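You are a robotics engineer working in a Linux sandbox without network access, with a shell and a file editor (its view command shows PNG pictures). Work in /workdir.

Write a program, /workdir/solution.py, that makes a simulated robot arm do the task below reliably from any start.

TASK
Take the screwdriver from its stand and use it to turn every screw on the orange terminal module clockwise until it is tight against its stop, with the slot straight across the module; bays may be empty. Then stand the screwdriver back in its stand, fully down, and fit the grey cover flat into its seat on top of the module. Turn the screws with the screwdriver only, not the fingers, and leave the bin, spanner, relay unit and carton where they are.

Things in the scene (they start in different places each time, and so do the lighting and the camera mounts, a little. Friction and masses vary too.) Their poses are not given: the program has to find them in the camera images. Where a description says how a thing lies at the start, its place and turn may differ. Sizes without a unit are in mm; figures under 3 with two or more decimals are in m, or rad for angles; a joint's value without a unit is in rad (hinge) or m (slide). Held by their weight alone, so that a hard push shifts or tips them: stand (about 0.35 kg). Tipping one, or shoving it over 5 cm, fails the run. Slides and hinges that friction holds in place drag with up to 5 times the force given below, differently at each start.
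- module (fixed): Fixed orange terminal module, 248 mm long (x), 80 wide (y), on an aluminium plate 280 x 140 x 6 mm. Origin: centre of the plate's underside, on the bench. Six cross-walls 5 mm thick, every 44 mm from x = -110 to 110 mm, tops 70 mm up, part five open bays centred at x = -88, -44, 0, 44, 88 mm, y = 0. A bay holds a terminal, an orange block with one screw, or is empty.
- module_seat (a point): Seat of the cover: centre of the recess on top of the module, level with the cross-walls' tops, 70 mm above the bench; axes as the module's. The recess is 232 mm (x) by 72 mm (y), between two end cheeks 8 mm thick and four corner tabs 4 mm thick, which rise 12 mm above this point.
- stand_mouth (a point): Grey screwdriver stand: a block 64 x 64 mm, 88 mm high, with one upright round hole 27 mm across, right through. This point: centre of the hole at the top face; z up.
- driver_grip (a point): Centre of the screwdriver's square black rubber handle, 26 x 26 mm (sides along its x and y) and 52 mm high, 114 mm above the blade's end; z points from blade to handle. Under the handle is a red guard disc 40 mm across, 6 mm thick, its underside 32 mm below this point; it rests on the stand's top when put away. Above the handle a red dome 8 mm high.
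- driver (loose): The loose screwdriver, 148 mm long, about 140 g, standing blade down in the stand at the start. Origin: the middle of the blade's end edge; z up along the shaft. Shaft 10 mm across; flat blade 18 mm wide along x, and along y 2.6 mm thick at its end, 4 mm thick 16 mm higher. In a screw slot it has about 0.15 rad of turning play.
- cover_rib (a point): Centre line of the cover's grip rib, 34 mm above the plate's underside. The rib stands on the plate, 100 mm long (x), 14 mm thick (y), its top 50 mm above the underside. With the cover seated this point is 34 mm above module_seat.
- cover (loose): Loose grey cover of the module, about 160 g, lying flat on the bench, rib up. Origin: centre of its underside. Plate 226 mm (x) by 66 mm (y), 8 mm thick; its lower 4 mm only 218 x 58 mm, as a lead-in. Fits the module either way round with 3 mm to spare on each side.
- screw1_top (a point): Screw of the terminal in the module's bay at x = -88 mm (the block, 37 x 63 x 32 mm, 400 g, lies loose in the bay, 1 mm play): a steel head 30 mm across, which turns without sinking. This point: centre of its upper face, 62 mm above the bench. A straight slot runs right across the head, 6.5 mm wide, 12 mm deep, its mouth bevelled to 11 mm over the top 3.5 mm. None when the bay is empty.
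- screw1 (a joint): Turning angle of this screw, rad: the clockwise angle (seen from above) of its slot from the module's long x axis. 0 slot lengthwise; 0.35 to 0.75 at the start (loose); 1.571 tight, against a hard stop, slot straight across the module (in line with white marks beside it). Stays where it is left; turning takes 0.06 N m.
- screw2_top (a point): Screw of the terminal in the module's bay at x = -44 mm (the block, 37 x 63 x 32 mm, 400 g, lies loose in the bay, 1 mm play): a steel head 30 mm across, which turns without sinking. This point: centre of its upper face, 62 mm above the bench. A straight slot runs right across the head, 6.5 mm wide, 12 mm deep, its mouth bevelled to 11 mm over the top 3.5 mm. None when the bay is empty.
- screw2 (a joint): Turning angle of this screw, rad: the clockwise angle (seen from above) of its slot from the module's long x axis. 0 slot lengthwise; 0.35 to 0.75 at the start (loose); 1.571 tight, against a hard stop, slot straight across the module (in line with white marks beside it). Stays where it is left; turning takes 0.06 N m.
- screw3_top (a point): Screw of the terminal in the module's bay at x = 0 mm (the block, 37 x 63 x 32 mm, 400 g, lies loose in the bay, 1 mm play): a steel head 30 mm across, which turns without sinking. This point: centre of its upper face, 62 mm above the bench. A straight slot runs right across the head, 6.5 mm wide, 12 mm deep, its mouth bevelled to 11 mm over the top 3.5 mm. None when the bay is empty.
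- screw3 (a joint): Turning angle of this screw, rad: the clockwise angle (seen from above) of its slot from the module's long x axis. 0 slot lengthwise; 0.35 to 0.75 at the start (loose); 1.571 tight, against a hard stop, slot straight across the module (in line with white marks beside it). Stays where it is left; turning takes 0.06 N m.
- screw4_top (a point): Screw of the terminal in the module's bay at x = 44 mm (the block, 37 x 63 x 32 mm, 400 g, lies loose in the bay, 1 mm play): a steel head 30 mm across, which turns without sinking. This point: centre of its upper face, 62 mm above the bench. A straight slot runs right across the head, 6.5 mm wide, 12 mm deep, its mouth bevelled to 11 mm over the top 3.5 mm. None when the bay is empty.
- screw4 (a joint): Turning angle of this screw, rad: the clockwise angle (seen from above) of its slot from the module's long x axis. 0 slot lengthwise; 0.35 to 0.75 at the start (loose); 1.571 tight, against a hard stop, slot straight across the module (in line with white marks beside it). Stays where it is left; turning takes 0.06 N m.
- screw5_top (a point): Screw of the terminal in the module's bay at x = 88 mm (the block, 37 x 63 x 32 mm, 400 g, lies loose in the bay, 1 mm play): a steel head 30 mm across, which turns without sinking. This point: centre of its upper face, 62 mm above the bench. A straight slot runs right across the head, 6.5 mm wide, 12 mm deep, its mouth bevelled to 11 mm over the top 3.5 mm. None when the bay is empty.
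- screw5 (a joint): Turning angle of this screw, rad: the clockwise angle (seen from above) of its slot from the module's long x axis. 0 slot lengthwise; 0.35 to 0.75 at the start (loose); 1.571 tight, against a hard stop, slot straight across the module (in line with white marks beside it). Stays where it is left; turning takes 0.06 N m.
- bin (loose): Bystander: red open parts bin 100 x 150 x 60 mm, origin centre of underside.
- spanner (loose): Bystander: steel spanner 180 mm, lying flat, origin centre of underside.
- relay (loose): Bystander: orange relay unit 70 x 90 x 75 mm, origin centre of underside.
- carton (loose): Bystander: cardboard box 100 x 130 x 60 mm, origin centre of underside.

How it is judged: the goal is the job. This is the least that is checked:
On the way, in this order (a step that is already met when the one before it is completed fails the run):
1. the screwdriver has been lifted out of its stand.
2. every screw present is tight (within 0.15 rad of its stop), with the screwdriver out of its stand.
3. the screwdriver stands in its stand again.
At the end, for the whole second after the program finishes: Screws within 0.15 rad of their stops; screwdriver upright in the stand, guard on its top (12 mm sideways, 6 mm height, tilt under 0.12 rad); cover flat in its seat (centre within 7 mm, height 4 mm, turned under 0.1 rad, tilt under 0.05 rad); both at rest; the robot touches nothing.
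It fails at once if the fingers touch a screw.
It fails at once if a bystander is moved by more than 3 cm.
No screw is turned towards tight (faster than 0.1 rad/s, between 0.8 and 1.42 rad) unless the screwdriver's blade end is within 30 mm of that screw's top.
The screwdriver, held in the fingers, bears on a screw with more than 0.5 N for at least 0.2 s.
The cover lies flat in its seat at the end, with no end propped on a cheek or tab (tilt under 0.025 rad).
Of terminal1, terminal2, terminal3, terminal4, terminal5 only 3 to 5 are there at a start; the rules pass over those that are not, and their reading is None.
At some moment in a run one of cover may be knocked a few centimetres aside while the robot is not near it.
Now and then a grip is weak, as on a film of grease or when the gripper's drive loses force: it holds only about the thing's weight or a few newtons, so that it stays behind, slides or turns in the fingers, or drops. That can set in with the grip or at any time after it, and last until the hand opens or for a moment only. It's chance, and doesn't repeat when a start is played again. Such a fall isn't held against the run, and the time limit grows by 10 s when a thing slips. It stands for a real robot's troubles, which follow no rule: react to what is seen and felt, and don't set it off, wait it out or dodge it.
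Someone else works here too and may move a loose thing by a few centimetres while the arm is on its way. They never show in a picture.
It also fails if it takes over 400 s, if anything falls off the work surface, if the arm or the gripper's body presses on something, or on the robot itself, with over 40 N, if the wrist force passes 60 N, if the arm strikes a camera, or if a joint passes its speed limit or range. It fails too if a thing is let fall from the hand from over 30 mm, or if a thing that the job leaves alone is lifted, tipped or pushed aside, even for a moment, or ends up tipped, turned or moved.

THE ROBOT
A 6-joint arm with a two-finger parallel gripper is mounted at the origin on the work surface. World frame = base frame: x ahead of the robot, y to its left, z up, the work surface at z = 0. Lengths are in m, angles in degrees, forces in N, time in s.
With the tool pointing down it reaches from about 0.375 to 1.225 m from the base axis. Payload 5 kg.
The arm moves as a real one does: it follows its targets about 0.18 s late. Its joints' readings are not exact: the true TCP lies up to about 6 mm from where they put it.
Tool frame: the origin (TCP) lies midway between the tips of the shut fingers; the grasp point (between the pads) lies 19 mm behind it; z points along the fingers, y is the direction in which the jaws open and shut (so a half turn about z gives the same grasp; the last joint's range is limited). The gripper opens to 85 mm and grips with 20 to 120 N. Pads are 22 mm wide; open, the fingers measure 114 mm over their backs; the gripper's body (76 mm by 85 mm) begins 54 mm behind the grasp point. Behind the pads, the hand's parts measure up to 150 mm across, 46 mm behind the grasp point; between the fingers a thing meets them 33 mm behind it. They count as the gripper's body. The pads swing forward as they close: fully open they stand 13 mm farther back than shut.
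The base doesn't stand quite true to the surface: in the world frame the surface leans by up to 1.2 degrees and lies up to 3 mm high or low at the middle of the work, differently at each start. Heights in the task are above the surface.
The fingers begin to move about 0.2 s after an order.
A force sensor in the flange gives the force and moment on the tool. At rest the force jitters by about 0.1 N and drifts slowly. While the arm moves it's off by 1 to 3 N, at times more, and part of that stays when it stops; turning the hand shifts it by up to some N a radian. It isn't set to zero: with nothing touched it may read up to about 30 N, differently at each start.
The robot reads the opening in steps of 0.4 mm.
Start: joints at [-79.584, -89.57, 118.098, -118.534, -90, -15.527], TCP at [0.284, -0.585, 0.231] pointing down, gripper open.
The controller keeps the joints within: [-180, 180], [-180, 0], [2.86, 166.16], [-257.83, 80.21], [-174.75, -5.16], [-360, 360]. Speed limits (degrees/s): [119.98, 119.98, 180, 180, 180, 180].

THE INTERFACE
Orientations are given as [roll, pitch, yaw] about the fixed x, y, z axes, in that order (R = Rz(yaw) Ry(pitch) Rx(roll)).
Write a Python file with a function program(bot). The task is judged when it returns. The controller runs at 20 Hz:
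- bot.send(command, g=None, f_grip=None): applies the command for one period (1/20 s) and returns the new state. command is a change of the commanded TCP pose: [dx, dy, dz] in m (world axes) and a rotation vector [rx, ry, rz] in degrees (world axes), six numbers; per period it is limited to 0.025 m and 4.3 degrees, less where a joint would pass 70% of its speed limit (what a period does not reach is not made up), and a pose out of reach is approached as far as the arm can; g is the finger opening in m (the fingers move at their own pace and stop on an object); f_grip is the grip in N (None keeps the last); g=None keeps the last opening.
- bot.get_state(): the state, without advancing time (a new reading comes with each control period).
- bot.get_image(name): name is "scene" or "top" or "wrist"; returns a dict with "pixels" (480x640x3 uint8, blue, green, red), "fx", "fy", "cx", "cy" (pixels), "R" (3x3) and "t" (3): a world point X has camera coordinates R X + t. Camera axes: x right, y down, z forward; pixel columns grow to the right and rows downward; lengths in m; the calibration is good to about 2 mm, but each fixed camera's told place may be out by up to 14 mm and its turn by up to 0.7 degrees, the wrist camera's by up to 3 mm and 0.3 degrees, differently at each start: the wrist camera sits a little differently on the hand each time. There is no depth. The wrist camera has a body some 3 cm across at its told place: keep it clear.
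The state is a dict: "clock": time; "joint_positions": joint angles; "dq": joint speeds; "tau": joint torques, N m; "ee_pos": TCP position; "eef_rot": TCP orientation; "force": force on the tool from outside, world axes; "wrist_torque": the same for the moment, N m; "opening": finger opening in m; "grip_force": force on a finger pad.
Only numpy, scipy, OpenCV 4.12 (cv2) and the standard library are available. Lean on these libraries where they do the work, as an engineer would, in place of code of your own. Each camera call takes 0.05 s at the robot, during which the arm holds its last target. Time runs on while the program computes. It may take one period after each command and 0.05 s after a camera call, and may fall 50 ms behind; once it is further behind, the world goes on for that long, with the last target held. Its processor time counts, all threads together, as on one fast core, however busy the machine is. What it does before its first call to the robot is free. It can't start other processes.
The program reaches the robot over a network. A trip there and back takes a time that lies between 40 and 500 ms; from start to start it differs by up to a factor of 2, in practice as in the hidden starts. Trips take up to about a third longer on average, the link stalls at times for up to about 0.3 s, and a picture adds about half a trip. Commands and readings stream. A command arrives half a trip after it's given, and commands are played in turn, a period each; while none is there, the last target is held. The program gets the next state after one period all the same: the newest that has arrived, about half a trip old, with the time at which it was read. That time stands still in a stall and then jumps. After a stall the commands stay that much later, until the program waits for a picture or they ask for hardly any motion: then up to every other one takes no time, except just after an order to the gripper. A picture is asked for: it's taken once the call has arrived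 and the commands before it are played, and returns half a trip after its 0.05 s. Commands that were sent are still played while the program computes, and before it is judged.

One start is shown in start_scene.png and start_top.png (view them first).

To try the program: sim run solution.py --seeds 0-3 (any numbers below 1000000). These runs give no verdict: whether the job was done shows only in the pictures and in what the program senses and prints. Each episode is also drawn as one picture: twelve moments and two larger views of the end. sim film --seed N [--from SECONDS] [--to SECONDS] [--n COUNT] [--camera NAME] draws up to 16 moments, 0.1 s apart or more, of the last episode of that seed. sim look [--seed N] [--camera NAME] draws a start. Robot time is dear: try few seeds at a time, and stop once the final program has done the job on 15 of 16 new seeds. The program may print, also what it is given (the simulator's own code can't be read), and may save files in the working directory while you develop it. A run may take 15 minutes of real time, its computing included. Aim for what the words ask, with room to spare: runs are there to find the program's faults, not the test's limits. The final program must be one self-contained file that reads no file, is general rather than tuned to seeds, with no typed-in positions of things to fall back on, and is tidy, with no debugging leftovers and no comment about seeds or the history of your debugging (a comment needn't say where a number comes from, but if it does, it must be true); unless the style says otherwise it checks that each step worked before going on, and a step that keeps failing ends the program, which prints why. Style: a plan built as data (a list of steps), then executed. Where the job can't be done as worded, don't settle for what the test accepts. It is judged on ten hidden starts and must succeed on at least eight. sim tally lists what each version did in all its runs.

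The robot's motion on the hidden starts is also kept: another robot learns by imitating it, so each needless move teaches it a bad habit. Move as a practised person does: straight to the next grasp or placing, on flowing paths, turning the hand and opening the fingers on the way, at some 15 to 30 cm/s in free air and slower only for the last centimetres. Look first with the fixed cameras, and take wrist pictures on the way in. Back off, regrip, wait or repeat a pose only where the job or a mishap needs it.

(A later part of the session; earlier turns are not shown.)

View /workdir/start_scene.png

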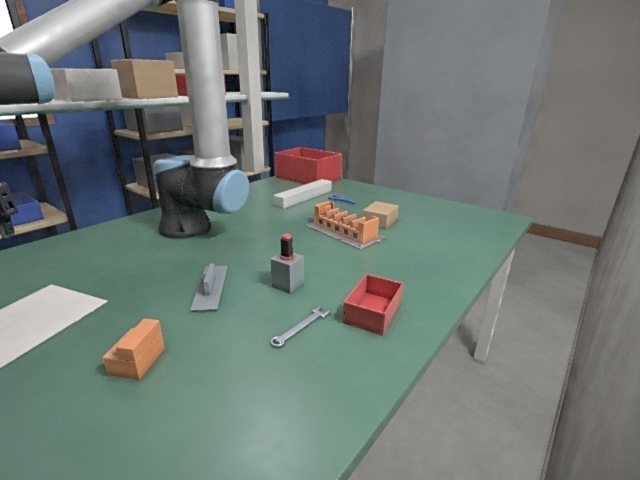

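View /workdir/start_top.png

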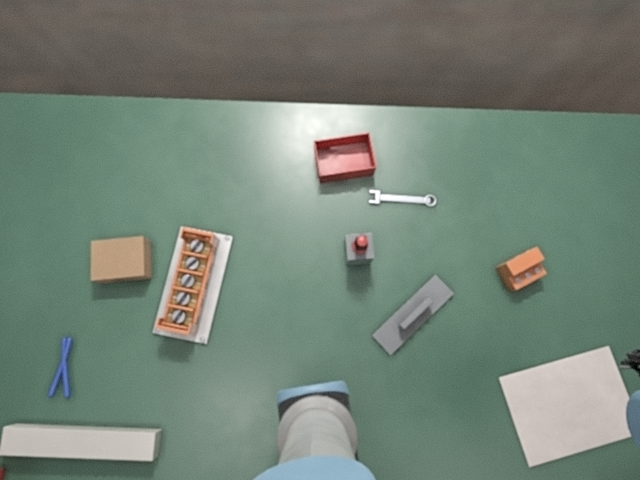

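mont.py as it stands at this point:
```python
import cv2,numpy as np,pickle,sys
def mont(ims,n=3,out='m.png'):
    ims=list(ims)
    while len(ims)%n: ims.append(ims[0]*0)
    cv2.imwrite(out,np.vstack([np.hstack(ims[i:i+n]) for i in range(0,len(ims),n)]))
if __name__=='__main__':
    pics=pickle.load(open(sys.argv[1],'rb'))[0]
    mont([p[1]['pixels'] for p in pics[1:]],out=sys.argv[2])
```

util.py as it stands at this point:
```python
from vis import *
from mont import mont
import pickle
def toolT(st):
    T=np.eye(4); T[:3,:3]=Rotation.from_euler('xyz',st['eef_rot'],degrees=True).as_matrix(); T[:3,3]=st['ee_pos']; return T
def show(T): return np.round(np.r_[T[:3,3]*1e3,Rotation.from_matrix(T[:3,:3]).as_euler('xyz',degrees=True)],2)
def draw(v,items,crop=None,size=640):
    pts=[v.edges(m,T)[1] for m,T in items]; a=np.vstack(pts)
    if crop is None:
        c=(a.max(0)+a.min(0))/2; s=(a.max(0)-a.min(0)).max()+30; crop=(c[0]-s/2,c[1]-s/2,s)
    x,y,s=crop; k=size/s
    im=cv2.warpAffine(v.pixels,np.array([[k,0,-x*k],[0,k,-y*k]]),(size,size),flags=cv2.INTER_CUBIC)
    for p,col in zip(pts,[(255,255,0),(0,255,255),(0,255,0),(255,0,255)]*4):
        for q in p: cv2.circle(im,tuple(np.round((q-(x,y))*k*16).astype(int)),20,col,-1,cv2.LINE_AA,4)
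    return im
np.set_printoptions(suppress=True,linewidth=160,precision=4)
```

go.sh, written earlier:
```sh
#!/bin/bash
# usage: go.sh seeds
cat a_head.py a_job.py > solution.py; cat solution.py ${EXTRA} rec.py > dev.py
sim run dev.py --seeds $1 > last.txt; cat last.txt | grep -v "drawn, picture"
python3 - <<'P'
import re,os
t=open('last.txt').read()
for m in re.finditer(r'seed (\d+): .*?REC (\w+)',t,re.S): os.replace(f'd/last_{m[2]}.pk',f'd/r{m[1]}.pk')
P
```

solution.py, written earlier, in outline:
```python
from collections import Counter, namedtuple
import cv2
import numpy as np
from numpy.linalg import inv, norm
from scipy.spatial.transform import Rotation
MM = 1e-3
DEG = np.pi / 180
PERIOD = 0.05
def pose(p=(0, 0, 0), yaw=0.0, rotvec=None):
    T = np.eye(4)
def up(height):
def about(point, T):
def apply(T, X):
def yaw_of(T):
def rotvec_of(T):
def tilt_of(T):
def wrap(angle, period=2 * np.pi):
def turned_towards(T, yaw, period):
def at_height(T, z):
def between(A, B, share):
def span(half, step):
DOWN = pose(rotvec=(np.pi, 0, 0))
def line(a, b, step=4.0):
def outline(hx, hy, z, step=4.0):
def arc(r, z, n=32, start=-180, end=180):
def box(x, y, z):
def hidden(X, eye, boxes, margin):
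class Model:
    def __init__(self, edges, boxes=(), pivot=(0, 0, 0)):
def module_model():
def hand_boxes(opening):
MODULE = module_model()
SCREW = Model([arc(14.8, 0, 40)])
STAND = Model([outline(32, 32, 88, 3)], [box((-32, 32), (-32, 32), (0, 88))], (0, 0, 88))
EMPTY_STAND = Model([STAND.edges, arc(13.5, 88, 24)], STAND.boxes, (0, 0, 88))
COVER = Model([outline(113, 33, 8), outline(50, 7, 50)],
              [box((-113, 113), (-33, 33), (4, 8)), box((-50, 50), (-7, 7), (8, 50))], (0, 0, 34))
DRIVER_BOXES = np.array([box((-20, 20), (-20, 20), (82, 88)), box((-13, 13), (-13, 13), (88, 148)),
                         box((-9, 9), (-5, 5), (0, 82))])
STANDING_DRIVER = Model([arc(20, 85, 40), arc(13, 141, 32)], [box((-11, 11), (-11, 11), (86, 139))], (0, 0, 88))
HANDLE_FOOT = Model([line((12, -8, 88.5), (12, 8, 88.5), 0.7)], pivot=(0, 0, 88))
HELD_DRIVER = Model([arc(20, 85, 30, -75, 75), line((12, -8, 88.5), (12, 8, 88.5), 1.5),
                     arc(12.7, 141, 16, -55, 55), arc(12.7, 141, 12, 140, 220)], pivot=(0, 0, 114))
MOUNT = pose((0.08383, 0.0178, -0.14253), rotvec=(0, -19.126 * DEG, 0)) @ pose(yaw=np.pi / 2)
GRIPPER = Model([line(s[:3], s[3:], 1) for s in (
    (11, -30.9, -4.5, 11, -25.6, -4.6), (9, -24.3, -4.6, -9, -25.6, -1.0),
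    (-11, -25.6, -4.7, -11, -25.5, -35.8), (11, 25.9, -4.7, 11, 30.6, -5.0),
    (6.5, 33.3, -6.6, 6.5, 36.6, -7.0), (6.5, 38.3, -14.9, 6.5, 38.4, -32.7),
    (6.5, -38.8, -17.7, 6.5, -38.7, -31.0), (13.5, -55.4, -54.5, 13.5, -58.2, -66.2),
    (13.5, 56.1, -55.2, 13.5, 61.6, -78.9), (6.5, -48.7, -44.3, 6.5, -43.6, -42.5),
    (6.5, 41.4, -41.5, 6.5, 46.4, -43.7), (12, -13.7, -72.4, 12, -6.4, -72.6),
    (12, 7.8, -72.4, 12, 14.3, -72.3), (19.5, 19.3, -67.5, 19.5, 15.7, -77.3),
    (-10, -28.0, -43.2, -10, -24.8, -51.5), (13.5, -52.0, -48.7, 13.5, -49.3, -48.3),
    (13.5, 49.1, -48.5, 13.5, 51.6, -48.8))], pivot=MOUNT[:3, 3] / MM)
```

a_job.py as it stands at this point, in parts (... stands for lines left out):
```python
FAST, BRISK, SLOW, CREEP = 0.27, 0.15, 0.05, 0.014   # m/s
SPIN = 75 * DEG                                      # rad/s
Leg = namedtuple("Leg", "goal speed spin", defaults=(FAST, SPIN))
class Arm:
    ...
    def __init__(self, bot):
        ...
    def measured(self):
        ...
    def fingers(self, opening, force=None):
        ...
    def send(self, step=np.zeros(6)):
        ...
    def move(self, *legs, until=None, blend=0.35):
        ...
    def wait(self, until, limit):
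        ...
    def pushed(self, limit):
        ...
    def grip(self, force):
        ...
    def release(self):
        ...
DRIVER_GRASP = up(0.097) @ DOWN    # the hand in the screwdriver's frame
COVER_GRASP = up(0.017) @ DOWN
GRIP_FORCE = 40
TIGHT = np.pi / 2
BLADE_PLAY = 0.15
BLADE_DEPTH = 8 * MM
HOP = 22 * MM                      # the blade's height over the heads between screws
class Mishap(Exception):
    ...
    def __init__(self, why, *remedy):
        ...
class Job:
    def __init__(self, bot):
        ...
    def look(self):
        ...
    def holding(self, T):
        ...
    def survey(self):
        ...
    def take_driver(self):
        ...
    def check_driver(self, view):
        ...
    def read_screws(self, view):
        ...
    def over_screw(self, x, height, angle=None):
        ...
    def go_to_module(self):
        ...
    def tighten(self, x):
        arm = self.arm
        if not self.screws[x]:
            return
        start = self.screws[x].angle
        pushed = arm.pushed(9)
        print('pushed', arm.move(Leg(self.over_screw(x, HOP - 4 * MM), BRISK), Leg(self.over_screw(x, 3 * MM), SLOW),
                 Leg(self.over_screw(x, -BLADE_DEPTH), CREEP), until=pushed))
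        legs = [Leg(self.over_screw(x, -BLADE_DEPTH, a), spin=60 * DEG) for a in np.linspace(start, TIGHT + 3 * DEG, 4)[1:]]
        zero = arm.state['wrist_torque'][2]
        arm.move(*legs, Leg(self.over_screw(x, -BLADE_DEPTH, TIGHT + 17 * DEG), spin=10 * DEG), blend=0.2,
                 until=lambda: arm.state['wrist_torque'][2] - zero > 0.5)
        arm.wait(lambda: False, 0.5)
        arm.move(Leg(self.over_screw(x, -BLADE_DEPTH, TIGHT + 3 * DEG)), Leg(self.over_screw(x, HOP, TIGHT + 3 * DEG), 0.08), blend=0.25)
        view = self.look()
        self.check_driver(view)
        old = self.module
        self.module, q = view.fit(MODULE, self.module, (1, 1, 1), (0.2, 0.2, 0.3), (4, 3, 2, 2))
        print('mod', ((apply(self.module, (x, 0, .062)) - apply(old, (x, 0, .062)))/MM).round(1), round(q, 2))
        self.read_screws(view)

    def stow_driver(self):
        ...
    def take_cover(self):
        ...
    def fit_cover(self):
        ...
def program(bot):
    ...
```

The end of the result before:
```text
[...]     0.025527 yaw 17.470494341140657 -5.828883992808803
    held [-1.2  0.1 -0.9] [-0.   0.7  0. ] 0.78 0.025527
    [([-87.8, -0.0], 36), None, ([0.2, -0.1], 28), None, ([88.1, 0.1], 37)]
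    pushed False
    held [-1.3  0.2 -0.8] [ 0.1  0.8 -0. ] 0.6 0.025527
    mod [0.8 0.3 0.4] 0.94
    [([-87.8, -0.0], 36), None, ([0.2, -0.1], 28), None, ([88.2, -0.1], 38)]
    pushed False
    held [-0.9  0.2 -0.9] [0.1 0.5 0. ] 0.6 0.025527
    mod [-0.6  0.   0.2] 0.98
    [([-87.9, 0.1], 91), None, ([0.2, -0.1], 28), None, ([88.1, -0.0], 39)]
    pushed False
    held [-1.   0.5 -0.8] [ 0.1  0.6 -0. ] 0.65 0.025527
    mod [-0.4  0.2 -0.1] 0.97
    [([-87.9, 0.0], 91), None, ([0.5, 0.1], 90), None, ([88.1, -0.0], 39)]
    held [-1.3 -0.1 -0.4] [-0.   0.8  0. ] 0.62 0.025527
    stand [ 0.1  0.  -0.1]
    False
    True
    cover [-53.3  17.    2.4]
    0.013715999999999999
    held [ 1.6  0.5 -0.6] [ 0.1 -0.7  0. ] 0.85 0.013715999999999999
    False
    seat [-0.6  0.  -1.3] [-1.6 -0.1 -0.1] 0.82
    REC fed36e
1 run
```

```bash
cd /workdir; cat > lg.py <<'E'
import sys,pickle,numpy as np
from mont import mont
np.set_printoptions(suppress=True,linewidth=200)
pics,log=pickle.load(open(f'd/r{sys.argv[1]}.pk','rb'))
mont([p[1]['pixels'] for p in pics][:12],3 if len(pics)<10 else 4)
print([(p[0],round(p[2]['clock'],1)) for p in pics])
if len(sys.argv)>2:
    a,b=map(float,sys.argv[2:4]); k=int(sys.argv[4]) if len(sys.argv)>4 else 2
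    z=log[0][2]['ee_pos'][2]+np.cumsum([l[0][2] for l in log]); y=log[0][2]['eef_rot'][2]+np.cumsum([l[0][5] for l in log])
    for i in range(0,len(log),k):
        s=log[i][2]
        if a<s['clock']<b: print('%6.2f %-12s cz %6.1f z %6.1f cy %6.1f y %6.1f'%(s['clock'],log[i][3],z[i]*1e3,s['ee_pos'][2]*1e3,y[i],s['eef_rot'][2]),s['force'].round(1),s['wrist_torque'].round(2),round(s['opening']*1e3,1),round(s['grip_force'],1))
E
python3 lg.py 7 9 16.5; ls pics | tail -3
```

View /workdir/m.png

```text
[('top:program', 0.3), ('wrist:take_driver', 3.4), ('wrist:go_to_module', 7.6), ('wrist:tighten', 13.6), ('wrist:tighten', 20.4), ('wrist:tighten', 26.7), ('wrist:stow_driver', 29.0), ('wrist:stow_driver', 32.4), ('wrist:take_cover', 34.3), ('wrist:fit_cover', 39.9), ('wrist:fit_cover', 43.0)]
  9.09 tighten      cz  142.0 z  148.2 cy  -42.6 y  -42.6 [ 0.8 -3.4 -0.9] [-0.13 -0.02 -0.05] 25.5 39.1
  9.19 tighten      cz  140.8 z  146.7 cy  -42.6 y  -42.6 [ 1.  -3.4 -0.4] [-0.13 -0.01 -0.05] 25.5 39.1
  9.28 tighten      cz  140.2 z  145.4 cy  -42.6 y  -42.6 [ 0.7 -4.4 -0.7] [-0.14 -0.01 -0.06] 25.5 39.1
  9.39 tighten      cz  140.1 z  143.8 cy  -42.6 y  -42.6 [ 0.1 -3.9 -0.8] [-0.14  0.   -0.05] 25.5 39.1
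  9.49 tighten      cz  140.1 z  142.5 cy  -44.5 y  -42.6 [ 0.3 -3.9  0.7] [-0.13 -0.03 -0.05] 25.5 39.1
  9.59 tighten      cz  140.1 z  141.2 cy  -50.1 y  -42.6 [ 0.4 -2.8 -0.2] [-0.12 -0.01 -0.05] 25.5 39.1
  9.69 tighten      cz  140.1 z  140.5 cy  -56.1 y  -42.6 [ 0.3 -3.9  0.5] [-0.14 -0.02 -0.06] 25.5 39.1
  9.79 tighten      cz  140.1 z  140.1 cy  -62.1 y  -42.8 [ 0.5 -4.  -0.3] [-0.13 -0.02 -0.05] 25.5 39.1
  9.89 tighten      cz  140.1 z  140.0 cy  -68.1 y  -44.7 [ 1.4 -3.9 -0.3] [-0.13 -0.01 -0.04] 25.5 39.1
 10.00 tighten      cz  140.1 z  140.0 cy  -74.1 y  -49.2 [ 0.5 -4.2  0.1] [-0.45  0.37 -0.03] 25.5 39.0
 10.08 tighten      cz  140.1 z  140.0 cy  -80.1 y  -53.6 [-0.  -4.9 -1.5] [-0.4   0.34 -0.04] 25.5 39.1
 10.18 tighten      cz  140.1 z  140.0 cy  -86.1 y  -59.3 [-2.1 -4.6  0.2] [0.06 0.78 0.07] 25.5 39.1
 10.27 tighten      cz  140.1 z  139.9 cy  -92.1 y  -64.3 [-0.2 -3.5  2. ] [0.21 0.72 0.12] 25.5 39.1
 10.40 tighten      cz  140.1 z  139.9 cy  -97.8 y  -72.2 [-1.5 -5.6  2.8] [0.33 0.78 0.13] 25.5 39.2
 10.50 tighten      cz  140.1 z  139.9 cy -100.4 y  -78.2 [-0.1 -5.   2.6] [0.44 0.8  0.14] 25.5 39.2
 10.59 tighten      cz  140.1 z  139.9 cy -101.4 y  -83.7 [ 0.4 -3.9  3.6] [0.54 0.81 0.14] 25.5 39.2
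 10.69 tighten      cz  140.1 z  139.9 cy -102.4 y  -89.7 [-1.9 -3.8  3.7] [0.66 0.84 0.14] 25.5 39.2
 10.77 tighten      cz  140.1 z  139.9 cy -103.4 y  -93.9 [-0.9 -4.7  3.7] [0.75 0.85 0.14] 25.5 39.2
 10.89 tighten      cz  140.1 z  139.9 cy -104.4 y  -98.5 [-0.7 -3.6  3. ] [0.82 0.82 0.14] 25.5 39.2
 10.99 tighten      cz  140.1 z  139.9 cy -105.4 y -100.5 [ 0.6 -3.7  2.4] [0.83 0.81 0.14] 25.5 39.2
 11.09 tighten      cz  140.1 z  139.9 cy -106.4 y -101.8 [ 0.  -4.5  2.1] [0.84 0.81 0.15] 25.5 39.2
 11.18 tighten      cz  140.1 z  139.9 cy -107.4 y -102.8 [-0.6 -4.7  3.1] [0.87 0.79 0.15] 25.5 39.2
 11.30 tighten      cz  140.1 z  139.9 cy -108.4 y -104.0 [-0.5 -4.7  3. ] [0.88 0.8  0.15] 25.5 39.2
 11.37 tighten      cz  140.1 z  139.9 cy -109.4 y -104.7 [ 0.1 -5.   2.4] [0.88 0.79 0.15] 25.5 39.2
 11.37 tighten      cz  140.1 z  139.9 cy -110.4 y -104.7 [ 0.1 -5.   2.4] [0.88 0.79 0.15] 25.5 39.2
 11.37 tighten      cz  140.1 z  139.9 cy -111.4 y -104.7 [ 0.1 -5.   2.4] [0.88 0.79 0.15] 25.5 39.2
 11.69 tighten      cz  140.1 z  139.9 cy -112.4 y -107.8 [-0.4 -4.7  3.4] [0.95 0.79 0.15] 25.5 39.2
 11.78 tighten      cz  140.1 z  139.9 cy -113.3 y -108.2 [ 0.1 -4.8  2.9] [0.96 0.79 0.16] 25.5 39.2
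 11.90 tighten      cz  140.1 z  139.9 cy -113.6 y -108.6 [-0.6 -3.6  3. ] [0.98 0.8  0.15] 25.5 39.2
 11.93 tighten      cz  140.1 z  139.9 cy -113.6 y -108.8 [ 0.2 -4.8  2.9] [0.98 0.8  0.15] 25.5 39.2
 12.09 tighten      cz  140.1 z  139.9 cy -113.6 y -110.2 [-0.  -5.2  3. ] [0.91 0.74 0.15] 25.5 39.2
 12.19 tighten      cz  140.1 z  139.9 cy -113.6 y -111.2 [ 0.4 -5.3  3.2] [0.93 0.74 0.15] 25.5 39.2
 12.30 tighten      cz  140.1 z  139.8 cy -113.6 y -112.2 [ 0.3 -4.9  2.8] [0.96 0.73 0.16] 25.5 39.2
 12.38 tighten      cz  140.1 z  139.9 cy -113.6 y -112.8 [-0.8 -4.5  3.2] [0.98 0.75 0.15] 25.5 39.2
 12.47 tighten      cz  140.1 z  139.9 cy -112.0 y -113.3 [-1.1 -5.2  3.1] [0.99 0.76 0.15] 25.5 39.2
 12.57 tighten      cz  140.1 z  139.9 cy -106.2 y -113.5 [-0.7 -4.4  3. ] [1.   0.75 0.15] 25.5 39.2
 12.67 tighten      cz  142.4 z  139.9 cy -100.8 y -113.6 [-0.2 -4.2  3. ] [1.01 0.75 0.16] 25.5 39.2
 12.79 tighten      cz  149.1 z  139.9 cy  -99.6 y -113.4 [-0.2 -4.6  2.2] [0.87 0.68 0.14] 25.5 39.2
 12.88 tighten      cz  157.1 z  139.9 cy  -99.6 y -111.8 [-0.6 -5.2  1.6] [0.42 0.64 0.07] 25.5 39.1
 12.99 tighten      cz  164.9 z  140.2 cy  -99.6 y -107.2 [ 1.4 -6.8 -1.1] [-0.2   0.15 -0.01] 25.5 39.2
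 13.08 tighten      cz  169.4 z  142.2 cy  -99.6 y -103.4 [ 1.7 -7.5 -0.6] [-0.21 -0.03 -0.02] 25.5 39.3
 13.20 tighten      cz  170.0 z  148.0 cy  -99.6 y -100.8 [ 1.9 -7.7 -2.2] [-0.21 -0.03 -0.02] 25.5 39.3
 13.77 tighten      cz  170.0 z  169.8 cy  -98.9 y  -99.6 [ 1.7 -7.3 -0.9] [-0.21 -0.03 -0.03] 25.5 39.3
 13.87 tighten      cz  169.8 z  169.9 cy  -95.1 y  -99.6 [ 1.9 -7.2 -1. ] [-0.21 -0.03 -0.03] 25.5 39.3
 13.97 tighten      cz  169.5 z  169.9 cy  -88.4 y  -99.6 [ 1.7 -6.9 -1.3] [-0.21 -0.03 -0.03] 25.5 39.3
 14.06 tighten      cz  169.1 z  169.9 cy  -80.9 y  -99.5 [ 1.8 -7.2 -1.5] [-0.21 -0.   -0.03] 25.5 39.3
 14.17 tighten      cz  168.7 z  169.9 cy  -73.4 y  -98.4 [ 0.7 -8.  -0.2] [-0.22  0.05 -0.05] 25.5 39.3
 14.26 tighten      cz  168.4 z  169.8 cy  -65.9 y  -95.8 [-0.5 -7.7  0.1] [-0.2   0.06 -0.04] 25.5 39.3
 14.38 tighten      cz  168.0 z  169.6 cy  -58.4 y  -89.6 [ 2.2 -6.7 -1.4] [-0.2   0.02 -0.05] 25.5 39.3
 14.44 tighten      cz  167.6 z  169.3 cy  -50.9 y  -85.2 [ 1.1 -6.2 -2. ] [-0.2  -0.   -0.05] 25.5 39.4
 14.57 tighten      cz  167.2 z  168.9 cy  -43.5 y  -76.2 [ 2.1 -4.8 -2.1] [-0.19 -0.01 -0.05] 25.5 39.4
 14.66 tighten      cz  165.8 z  168.6 cy  -37.5 y  -69.4 [ 0.2 -4.5 -1.4] [-0.18 -0.02 -0.06] 25.5 39.4
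 14.77 tighten      cz  162.4 z  168.2 cy  -34.9 y  -61.4 [ 1.3 -4.8 -0.5] [-0.16 -0.03 -0.07] 25.5 39.4
 14.84 tighten      cz  157.7 z  167.9 cy  -34.6 y  -55.7 [ 2.4 -4.7 -1. ] [-0.17 -0.01 -0.07] 25.5 39.4
 14.97 tighten      cz  153.5 z  167.3 cy  -34.6 y  -46.6 [ 0.1 -5.4  1.2] [-0.18 -0.03 -0.06] 25.5 39.4
 15.07 tighten      cz  150.8 z  165.8 cy  -34.6 y  -40.2 [ 1.5 -4.4  0.4] [-0.15 -0.08 -0.05] 25.5 39.4
 15.18 tighten      cz  149.2 z  162.9 cy  -34.6 y  -36.8 [ 0.9 -3.6 -1.4] [-0.17 -0.04 -0.06] 25.5 39.4
 15.22 tighten      cz  147.8 z  161.3 cy  -34.6 y  -36.0 [ 1.  -4.  -0.3] [-0.15 -0.03 -0.05] 25.5 39.4
 15.38 tighten      cz  146.4 z  155.0 cy  -34.6 y  -34.8 [ 0.1 -4.3 -0.4] [-0.16  0.01 -0.06] 25.5 39.4
 15.47 tighten      cz  145.0 z  152.2 cy  -34.6 y  -34.6 [-0.  -3.2 -0.7] [-0.13  0.   -0.05] 25.5 39.4
 15.57 tighten      cz  143.6 z  150.1 cy  -34.6 y  -34.6 [-0.8 -4.2  0.3] [-0.15 -0.   -0.06] 25.5 39.4
 15.68 tighten      cz  142.3 z  148.6 cy  -34.6 y  -34.6 [ 0.1 -4.2 -0.1] [-0.16  0.   -0.06] 25.5 39.4
 15.78 tighten      cz  141.2 z  147.2 cy  -34.6 y  -34.6 [ 0.9 -3.6 -0.4] [-0.14 -0.01 -0.04] 25.5 39.4
 15.86 tighten      cz  140.8 z  146.0 cy  -34.6 y  -34.6 [-0.5 -3.6  0.4] [-0.43  0.22 -0.04] 25.5 39.3
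 15.97 tighten      cz  140.8 z  144.5 cy  -34.6 y  -34.6 [-0.7 -5.3  0.2] [-0.53  0.25 -0.07] 25.5 39.2
 16.07 tighten      cz  140.8 z  143.1 cy  -36.5 y  -34.6 [-1.  -5.6  0.2] [-0.56  0.29 -0.06] 25.5 39.2
 16.17 tighten      cz  140.8 z  142.0 cy  -42.1 y  -34.6 [-1.4 -4.   0.7] [-0.52  0.27 -0.05] 25.5 39.2
 16.27 tighten      cz  140.8 z  141.2 cy  -48.1 y  -34.6 [-0.5 -4.2 -0.9] [-0.53  0.27 -0.05] 25.5 39.2
 16.38 tighten      cz  140.8 z  140.9 cy  -54.1 y  -35.1 [-0.7 -4.9  0.2] [-0.56  0.31 -0.04] 25.5 39.2
 16.47 tighten      cz  140.8 z  140.8 cy  -60.1 y  -37.4 [-0.3 -5.3  1.1] [-0.48  0.3  -0.03] 25.5 39.2
look_7.png
look_8.png
look_9.png
```

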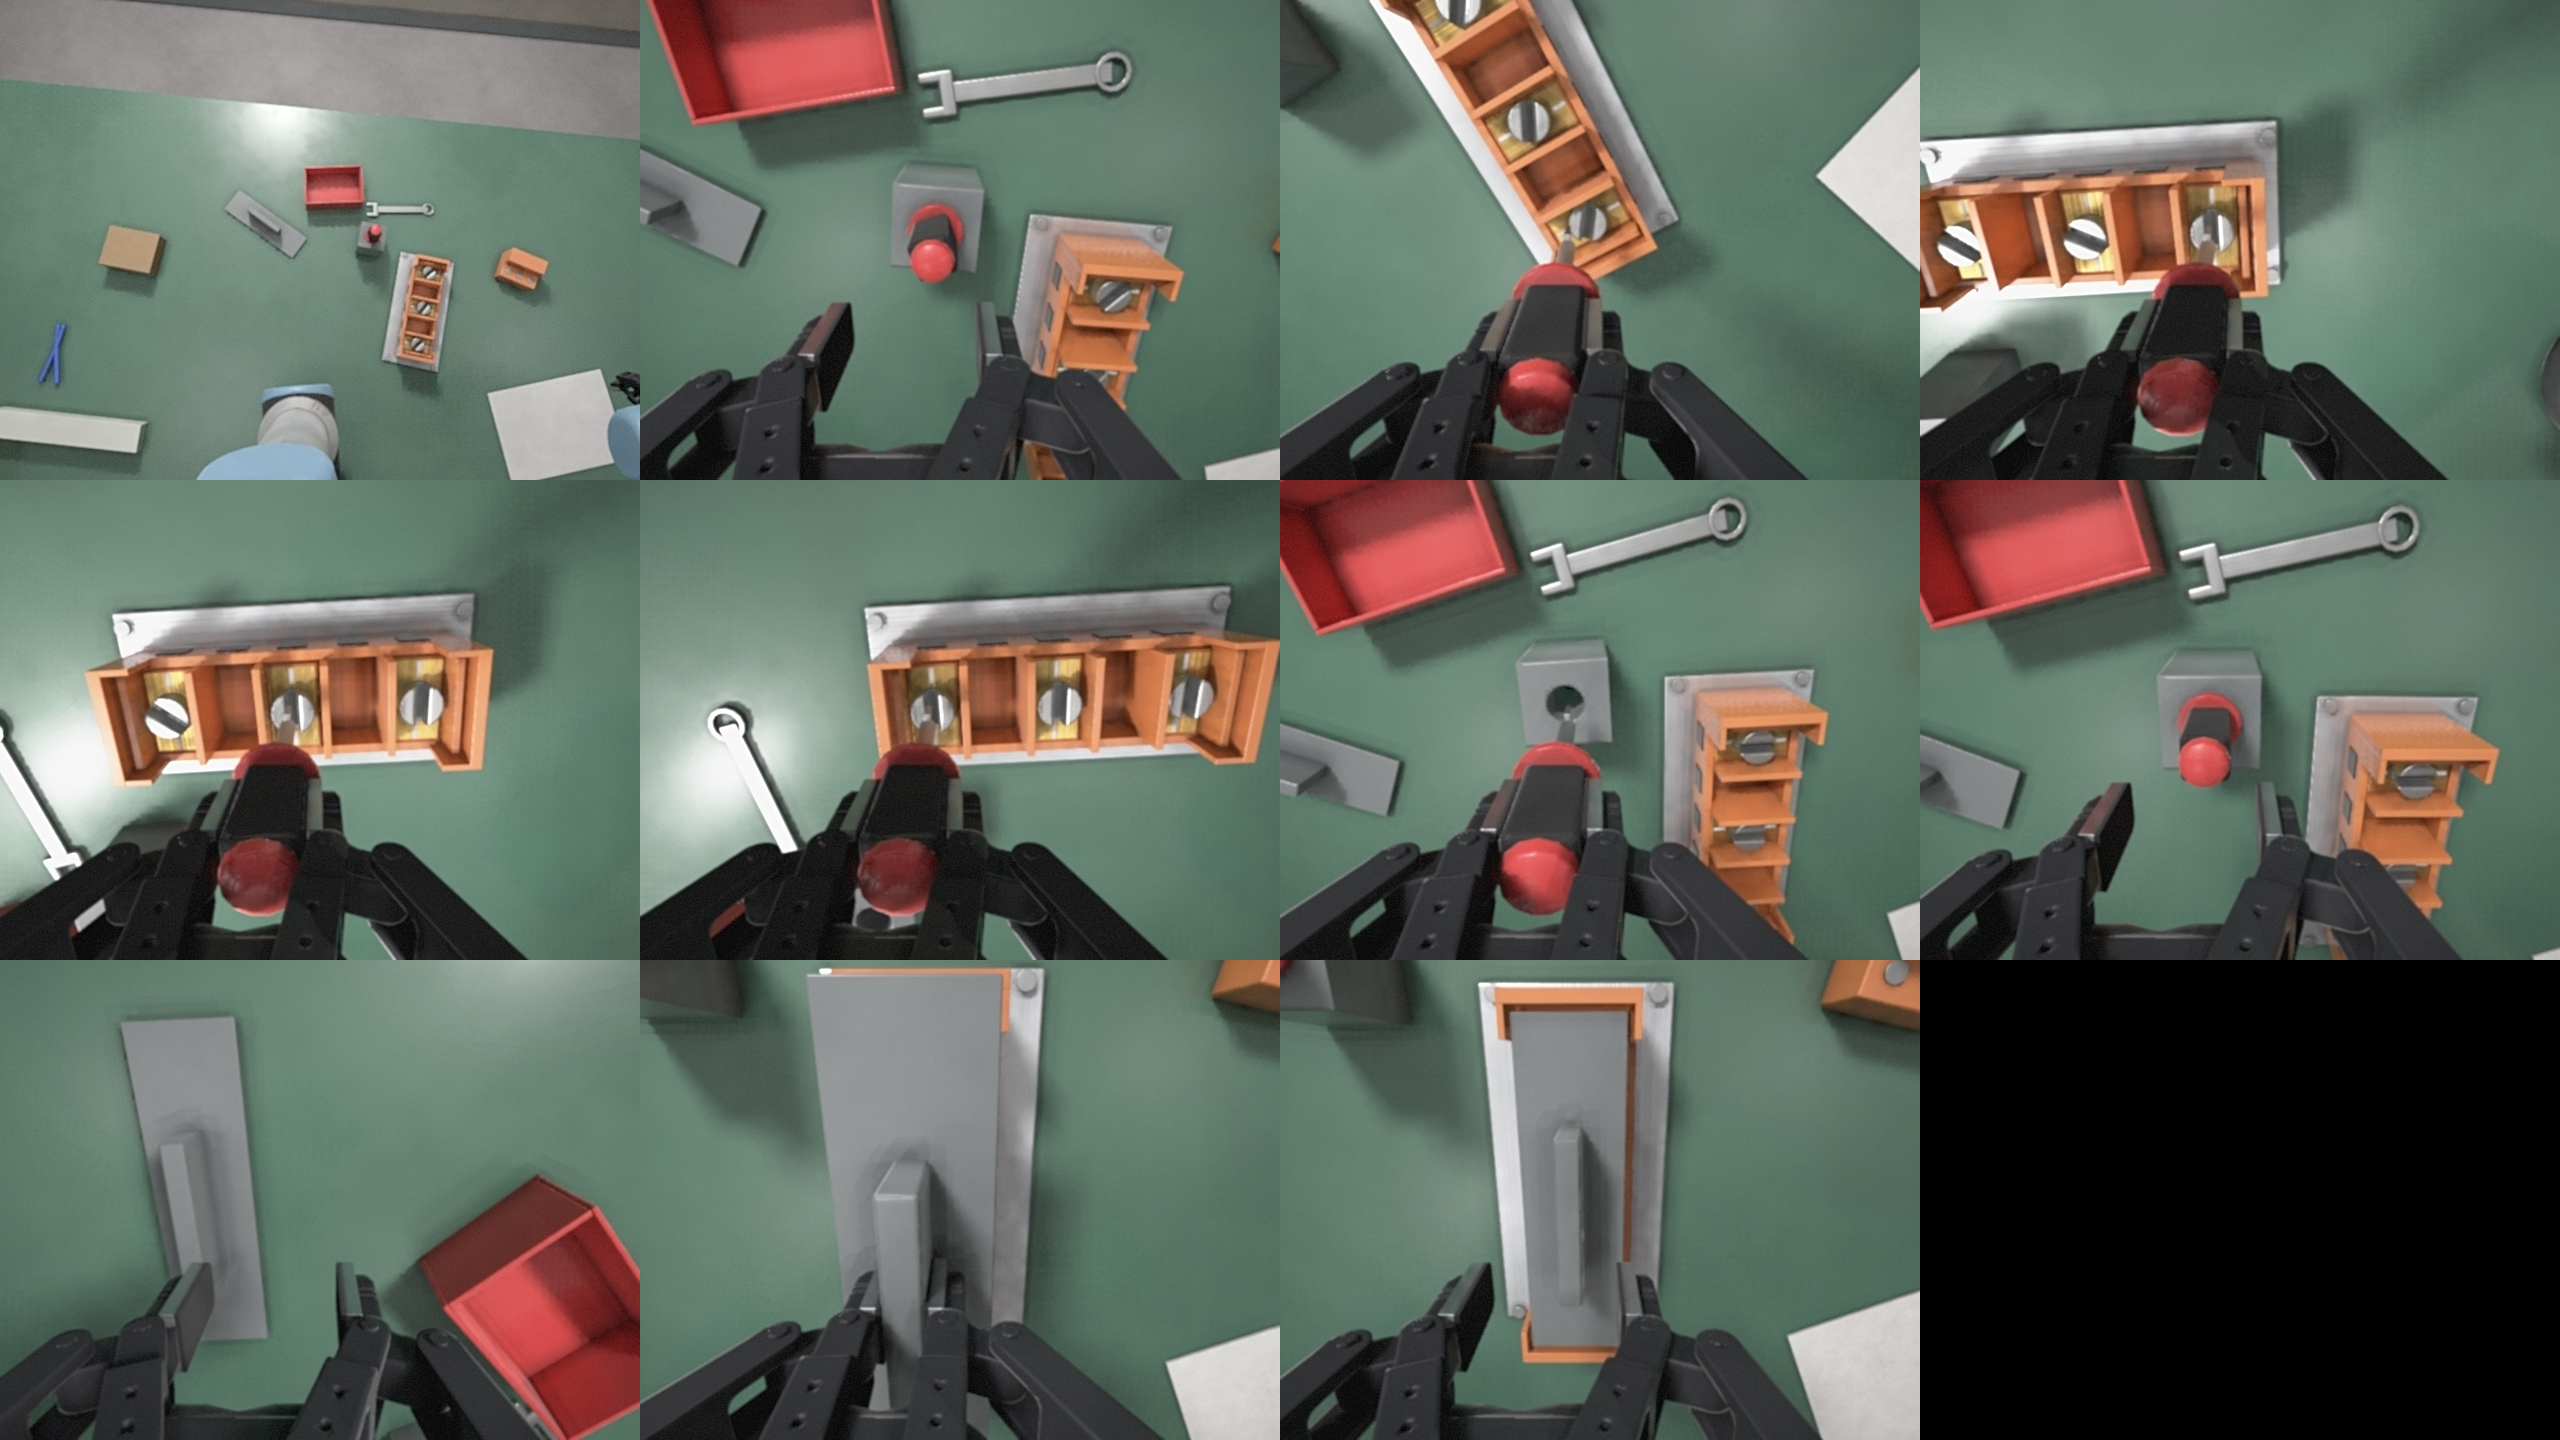

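```bash
cd /workdir; sed -i 's/TIGHT + 17 \* DEG/TIGHT + 26 * DEG/; s/TIGHT + 3 \* DEG, 4/TIGHT + 10 * DEG, 4/' a_job.py; ./go.sh 0-1 | cut -c1-200; cat > t10.py <<'E'
from solution import *
import pickle,sys
from util import draw,mont,show
B=Model([line((9,1.3,0),(9,2,16),2),line((9,-1.3,0),(9,-2,16),2),line((0,5,20),(0,5,60),2),line((0,-5,20),(0,-5,60),2),HELD_DRIVER.edges])
out=[]
for sd in sys.argv[1:]:
    pics,log=pickle.load(open(f'd/r{sd}.pk','rb'))
    v=View(pics[1][1]); v.hand=inv(MOUNT@v.E); m=camera_mount(v); print(sd,show(pose((0,0,.1425))@m@inv(MOUNT)@pose((0,0,-.1425))))
    ps=[p for p in pics if .02<p[2]['opening']<.03]
    for k,p in enumerate((ps[0],ps[-1],ps[1])):
        v=View(p[1]); v.E=inv(m)
        out.append(draw(v,[(B,inv(up(.097)@DOWN))],(240,205,100)))
    for i in range(1,len(log)):
        s=log[i][2]
        if log[i][3]!='tighten': continue
    F=np.array([l[2]['force'] for l in log]); F-=F[0]; i=norm(F,axis=1).argmax(); print('peak',F[i],log[i][3],log[i][2]['clock'])
mont(out)
E
python3 t10.py 7 0 1
```

View /workdir/m.png

```text
seed 0: ran (63.41 s, 0.57 s of it while the program computed)
  peaks (forces smoothed over 0.04 s; joint_speed as a share of its limit): {'wrist_N': 31.65, 'joint_speed': 0.55}; upsets: ['cover knocked at 45.2 s']
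  printed:
    {-0.088: Screw(offset=array([-8.80856049e-02, -7.33776785e-05,  6.19999794e-02]), angle=np.float64(0.41887902047863923)), -0.044: Screw(offset=array([-4.40016422e-02, -7.97471412e-05,  6.19999831e
    0.025527 yaw 25.54923246199702 8.082413792945678
    held [-3.8  0.3  1.9] [0.1 1.8 0. ] 0.72 0.025527
    [([-88.0, 0.1], 28), ([-44.0, -0.0], 32), ([0.1, -0.1], 40), ([44.0, -0.0], 42), ([88.1, 0.0], 29)]
    pushed False
    held [-2.7 -0.   1.3] [0.  1.3 0. ] 0.63 0.025527
    mod [ 0.3 -0.7  0.1] 0.96
    [([-88.0, 0.1], 28), ([-44.1, -0.1], 32), ([-0.1, -0.2], 41), ([43.9, -0.1], 43), ([88.1, -0.1], 29)]
    pushed False
    held [-2.8  0.   1.5] [0.  1.4 0. ] 0.69 0.025527
    mod [-0.1  0.2  0.2] 0.97
    [([-88.1, 0.2], 91), ([-44.1, -0.1], 32), ([-0.1, -0.1], 41), ([43.9, -0.2], 42), ([88.0, -0.1], 29)]
    pushed False
    held [-2.8  0.   1.6] [0.1 1.4 0. ] 0.72 0.025527
    mod [-0.   0.2  0.3] 0.96
    [([-88.0, 0.2], 91), ([-43.8, -0.0], 90), ([-0.1, -0.1], 41), ([43.9, -0.1], 41), ([87.9, -0.2], 29)]
    pushed False
    held [-2.8  0.1  1.4] [ 0.1  1.3 -0. ] 0.76 0.025527
    mod [0.  0.2 0.2] 0.99
    [([-87.9, 0.2], 90), ([-43.8, 0.1], 90), ([0.1, -0.1], 90), ([43.9, -0.1], 41), ([87.9, -0.1], 29)]
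    pushed False
    held [-2.7  0.1  1.2] [ 0.   1.3 -0. ] 0.72 0.025527
    mod [0.1 0.2 0.2] 0.97
    [([-87.8, 0.3], 91), ([-43.7, 0.0], 90), ([0.2, 0.1], 91), ([44.1, -0.0], 90), ([87.9, -0.1], 29)]
    held [-2.7  0.3  1.4] [ 0.1  1.3 -0. ] 0.68 0.025527
    stand [-0.   0.1 -0.2]
    False
    True
    cover [ 15.5 -50.9  -6.5]
    0.013715999999999999
    held [ 1.4  0.3 -0.5] [ 0.1 -1.9  0.2] 0.89 0.013715999999999999
    False
    seat [ 2.5 -0.1  0.2] [-1.  -0.3  0. ] 0.77
    REC 28b94c
seed 1: stopped at 47.48 s: the force at the wrist passed 60 N (47.48 s, 0.53 s of it while the program computed)
  peaks (forces smoothed over 0.04 s; joint_speed as a share of its limit): {'wrist_N': 72.94, 'joint_speed': 0.39}; upsets: ['cover knocked at 37.3 s']
  printed:
    {-0.088: Screw(offset=array([-8.79755931e-02, -4.36659422e-05,  6.20000088e-02]), angle=np.float64(0.5759586531581289)), -0.044: Screw(offset=array([-4.39861759e-02,  1.08253370e-06,  6.19999967e-
    0.025527 yaw -20.308845336537733 -4.301902834036497
    held [ 1.2 -0.1 -1. ] [ 0.  -0.6  0. ] 0.19 0.0
    [([-87.9, 0.1], 34), ([-44.0, -0.0], 41), ([-0.0, 0.0], 20), ([44.1, 0.0], 32), ([87.9, -0.1], 30)]
    pushed False
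    held [-4.1 -0.2  0.7] [0.  2.1 0. ] 0.43 0.0
    mod [ 0.3  0.4 -0.1] 1.0
    [([-87.9, 0.1], 34), ([-44.0, -0.1], 41), ([0.1, -0.1], 21), ([44.2, -0.1], 33), ([88.1, -0.1], 31)]
    pushed False
    held [-3.2  0.   1.3] [-0.   1.6  0. ] 0.32 0.0
    mod [-0.5 -0.   0.1] 1.0
    [([-87.9, -0.1], 33), ([-44.0, -0.1], 41), ([0.1, -0.1], 21), ([44.1, -0.1], 32), ([88.1, -0.0], 32)]
    pushed False
    held [-3.2  0.1  1. ] [0.  1.6 0. ] 0.34 0.0
    mod [-0.4 -0.   0.1] 1.0
    [([-87.9, -0.1], 33), ([-43.9, -0.1], 40), ([0.1, -0.1], 21), ([44.0, -0.1], 33), ([88.0, -0.1], 31)]
    pushed False
    held [-3.8 -0.2  0.6] [-0.   1.9  0. ] 0.37 0.0
    mod [-0.3  0.   0. ] 0.99
    [([-88.0, -0.0], 34), ([-43.9, -0.2], 41), ([0.1, -0.0], 21), ([44.0, -0.1], 33), ([88.0, -0.1], 31)]
    pushed False
    held [-1.8 -0.1 -0.9] [-0.   0.8 -0. ] 0.31 0.0
    mod [-0.3  0.  -0.2] 0.98
    [([-87.8, -0.1], 34), ([-43.9, -0.1], 41), ([0.1, -0.1], 20), ([44.1, -0.1], 31), ([88.0, -0.1], 31)]
    held [-2.4  0.3  0.3] [-0.   1.2  0. ] 0.12 0.0
    stand [0.3 0.2 0.6]
2 run
7 [ 1.16 -0.1   2.5  -0.03 -0.07  0.12]
peak [-7.6009  3.5444 26.3613] release 31.2083
0 [ 2.31 -2.18  3.19 -0.13  0.    0.  ]
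peak [-16.4496  -2.3197  30.7087] release 48.7917
Traceback (most recent call last):
  File "/workdir/t10.py", line 7, in <module>
    pics,log=pickle.load(open(f'd/r{sd}.pk','rb'))
                         ~~~~^^^^^^^^^^^^^^^^^^^^
FileNotFoundError: [Errno 2] No such file or directory: 'd/r1.pk'
```

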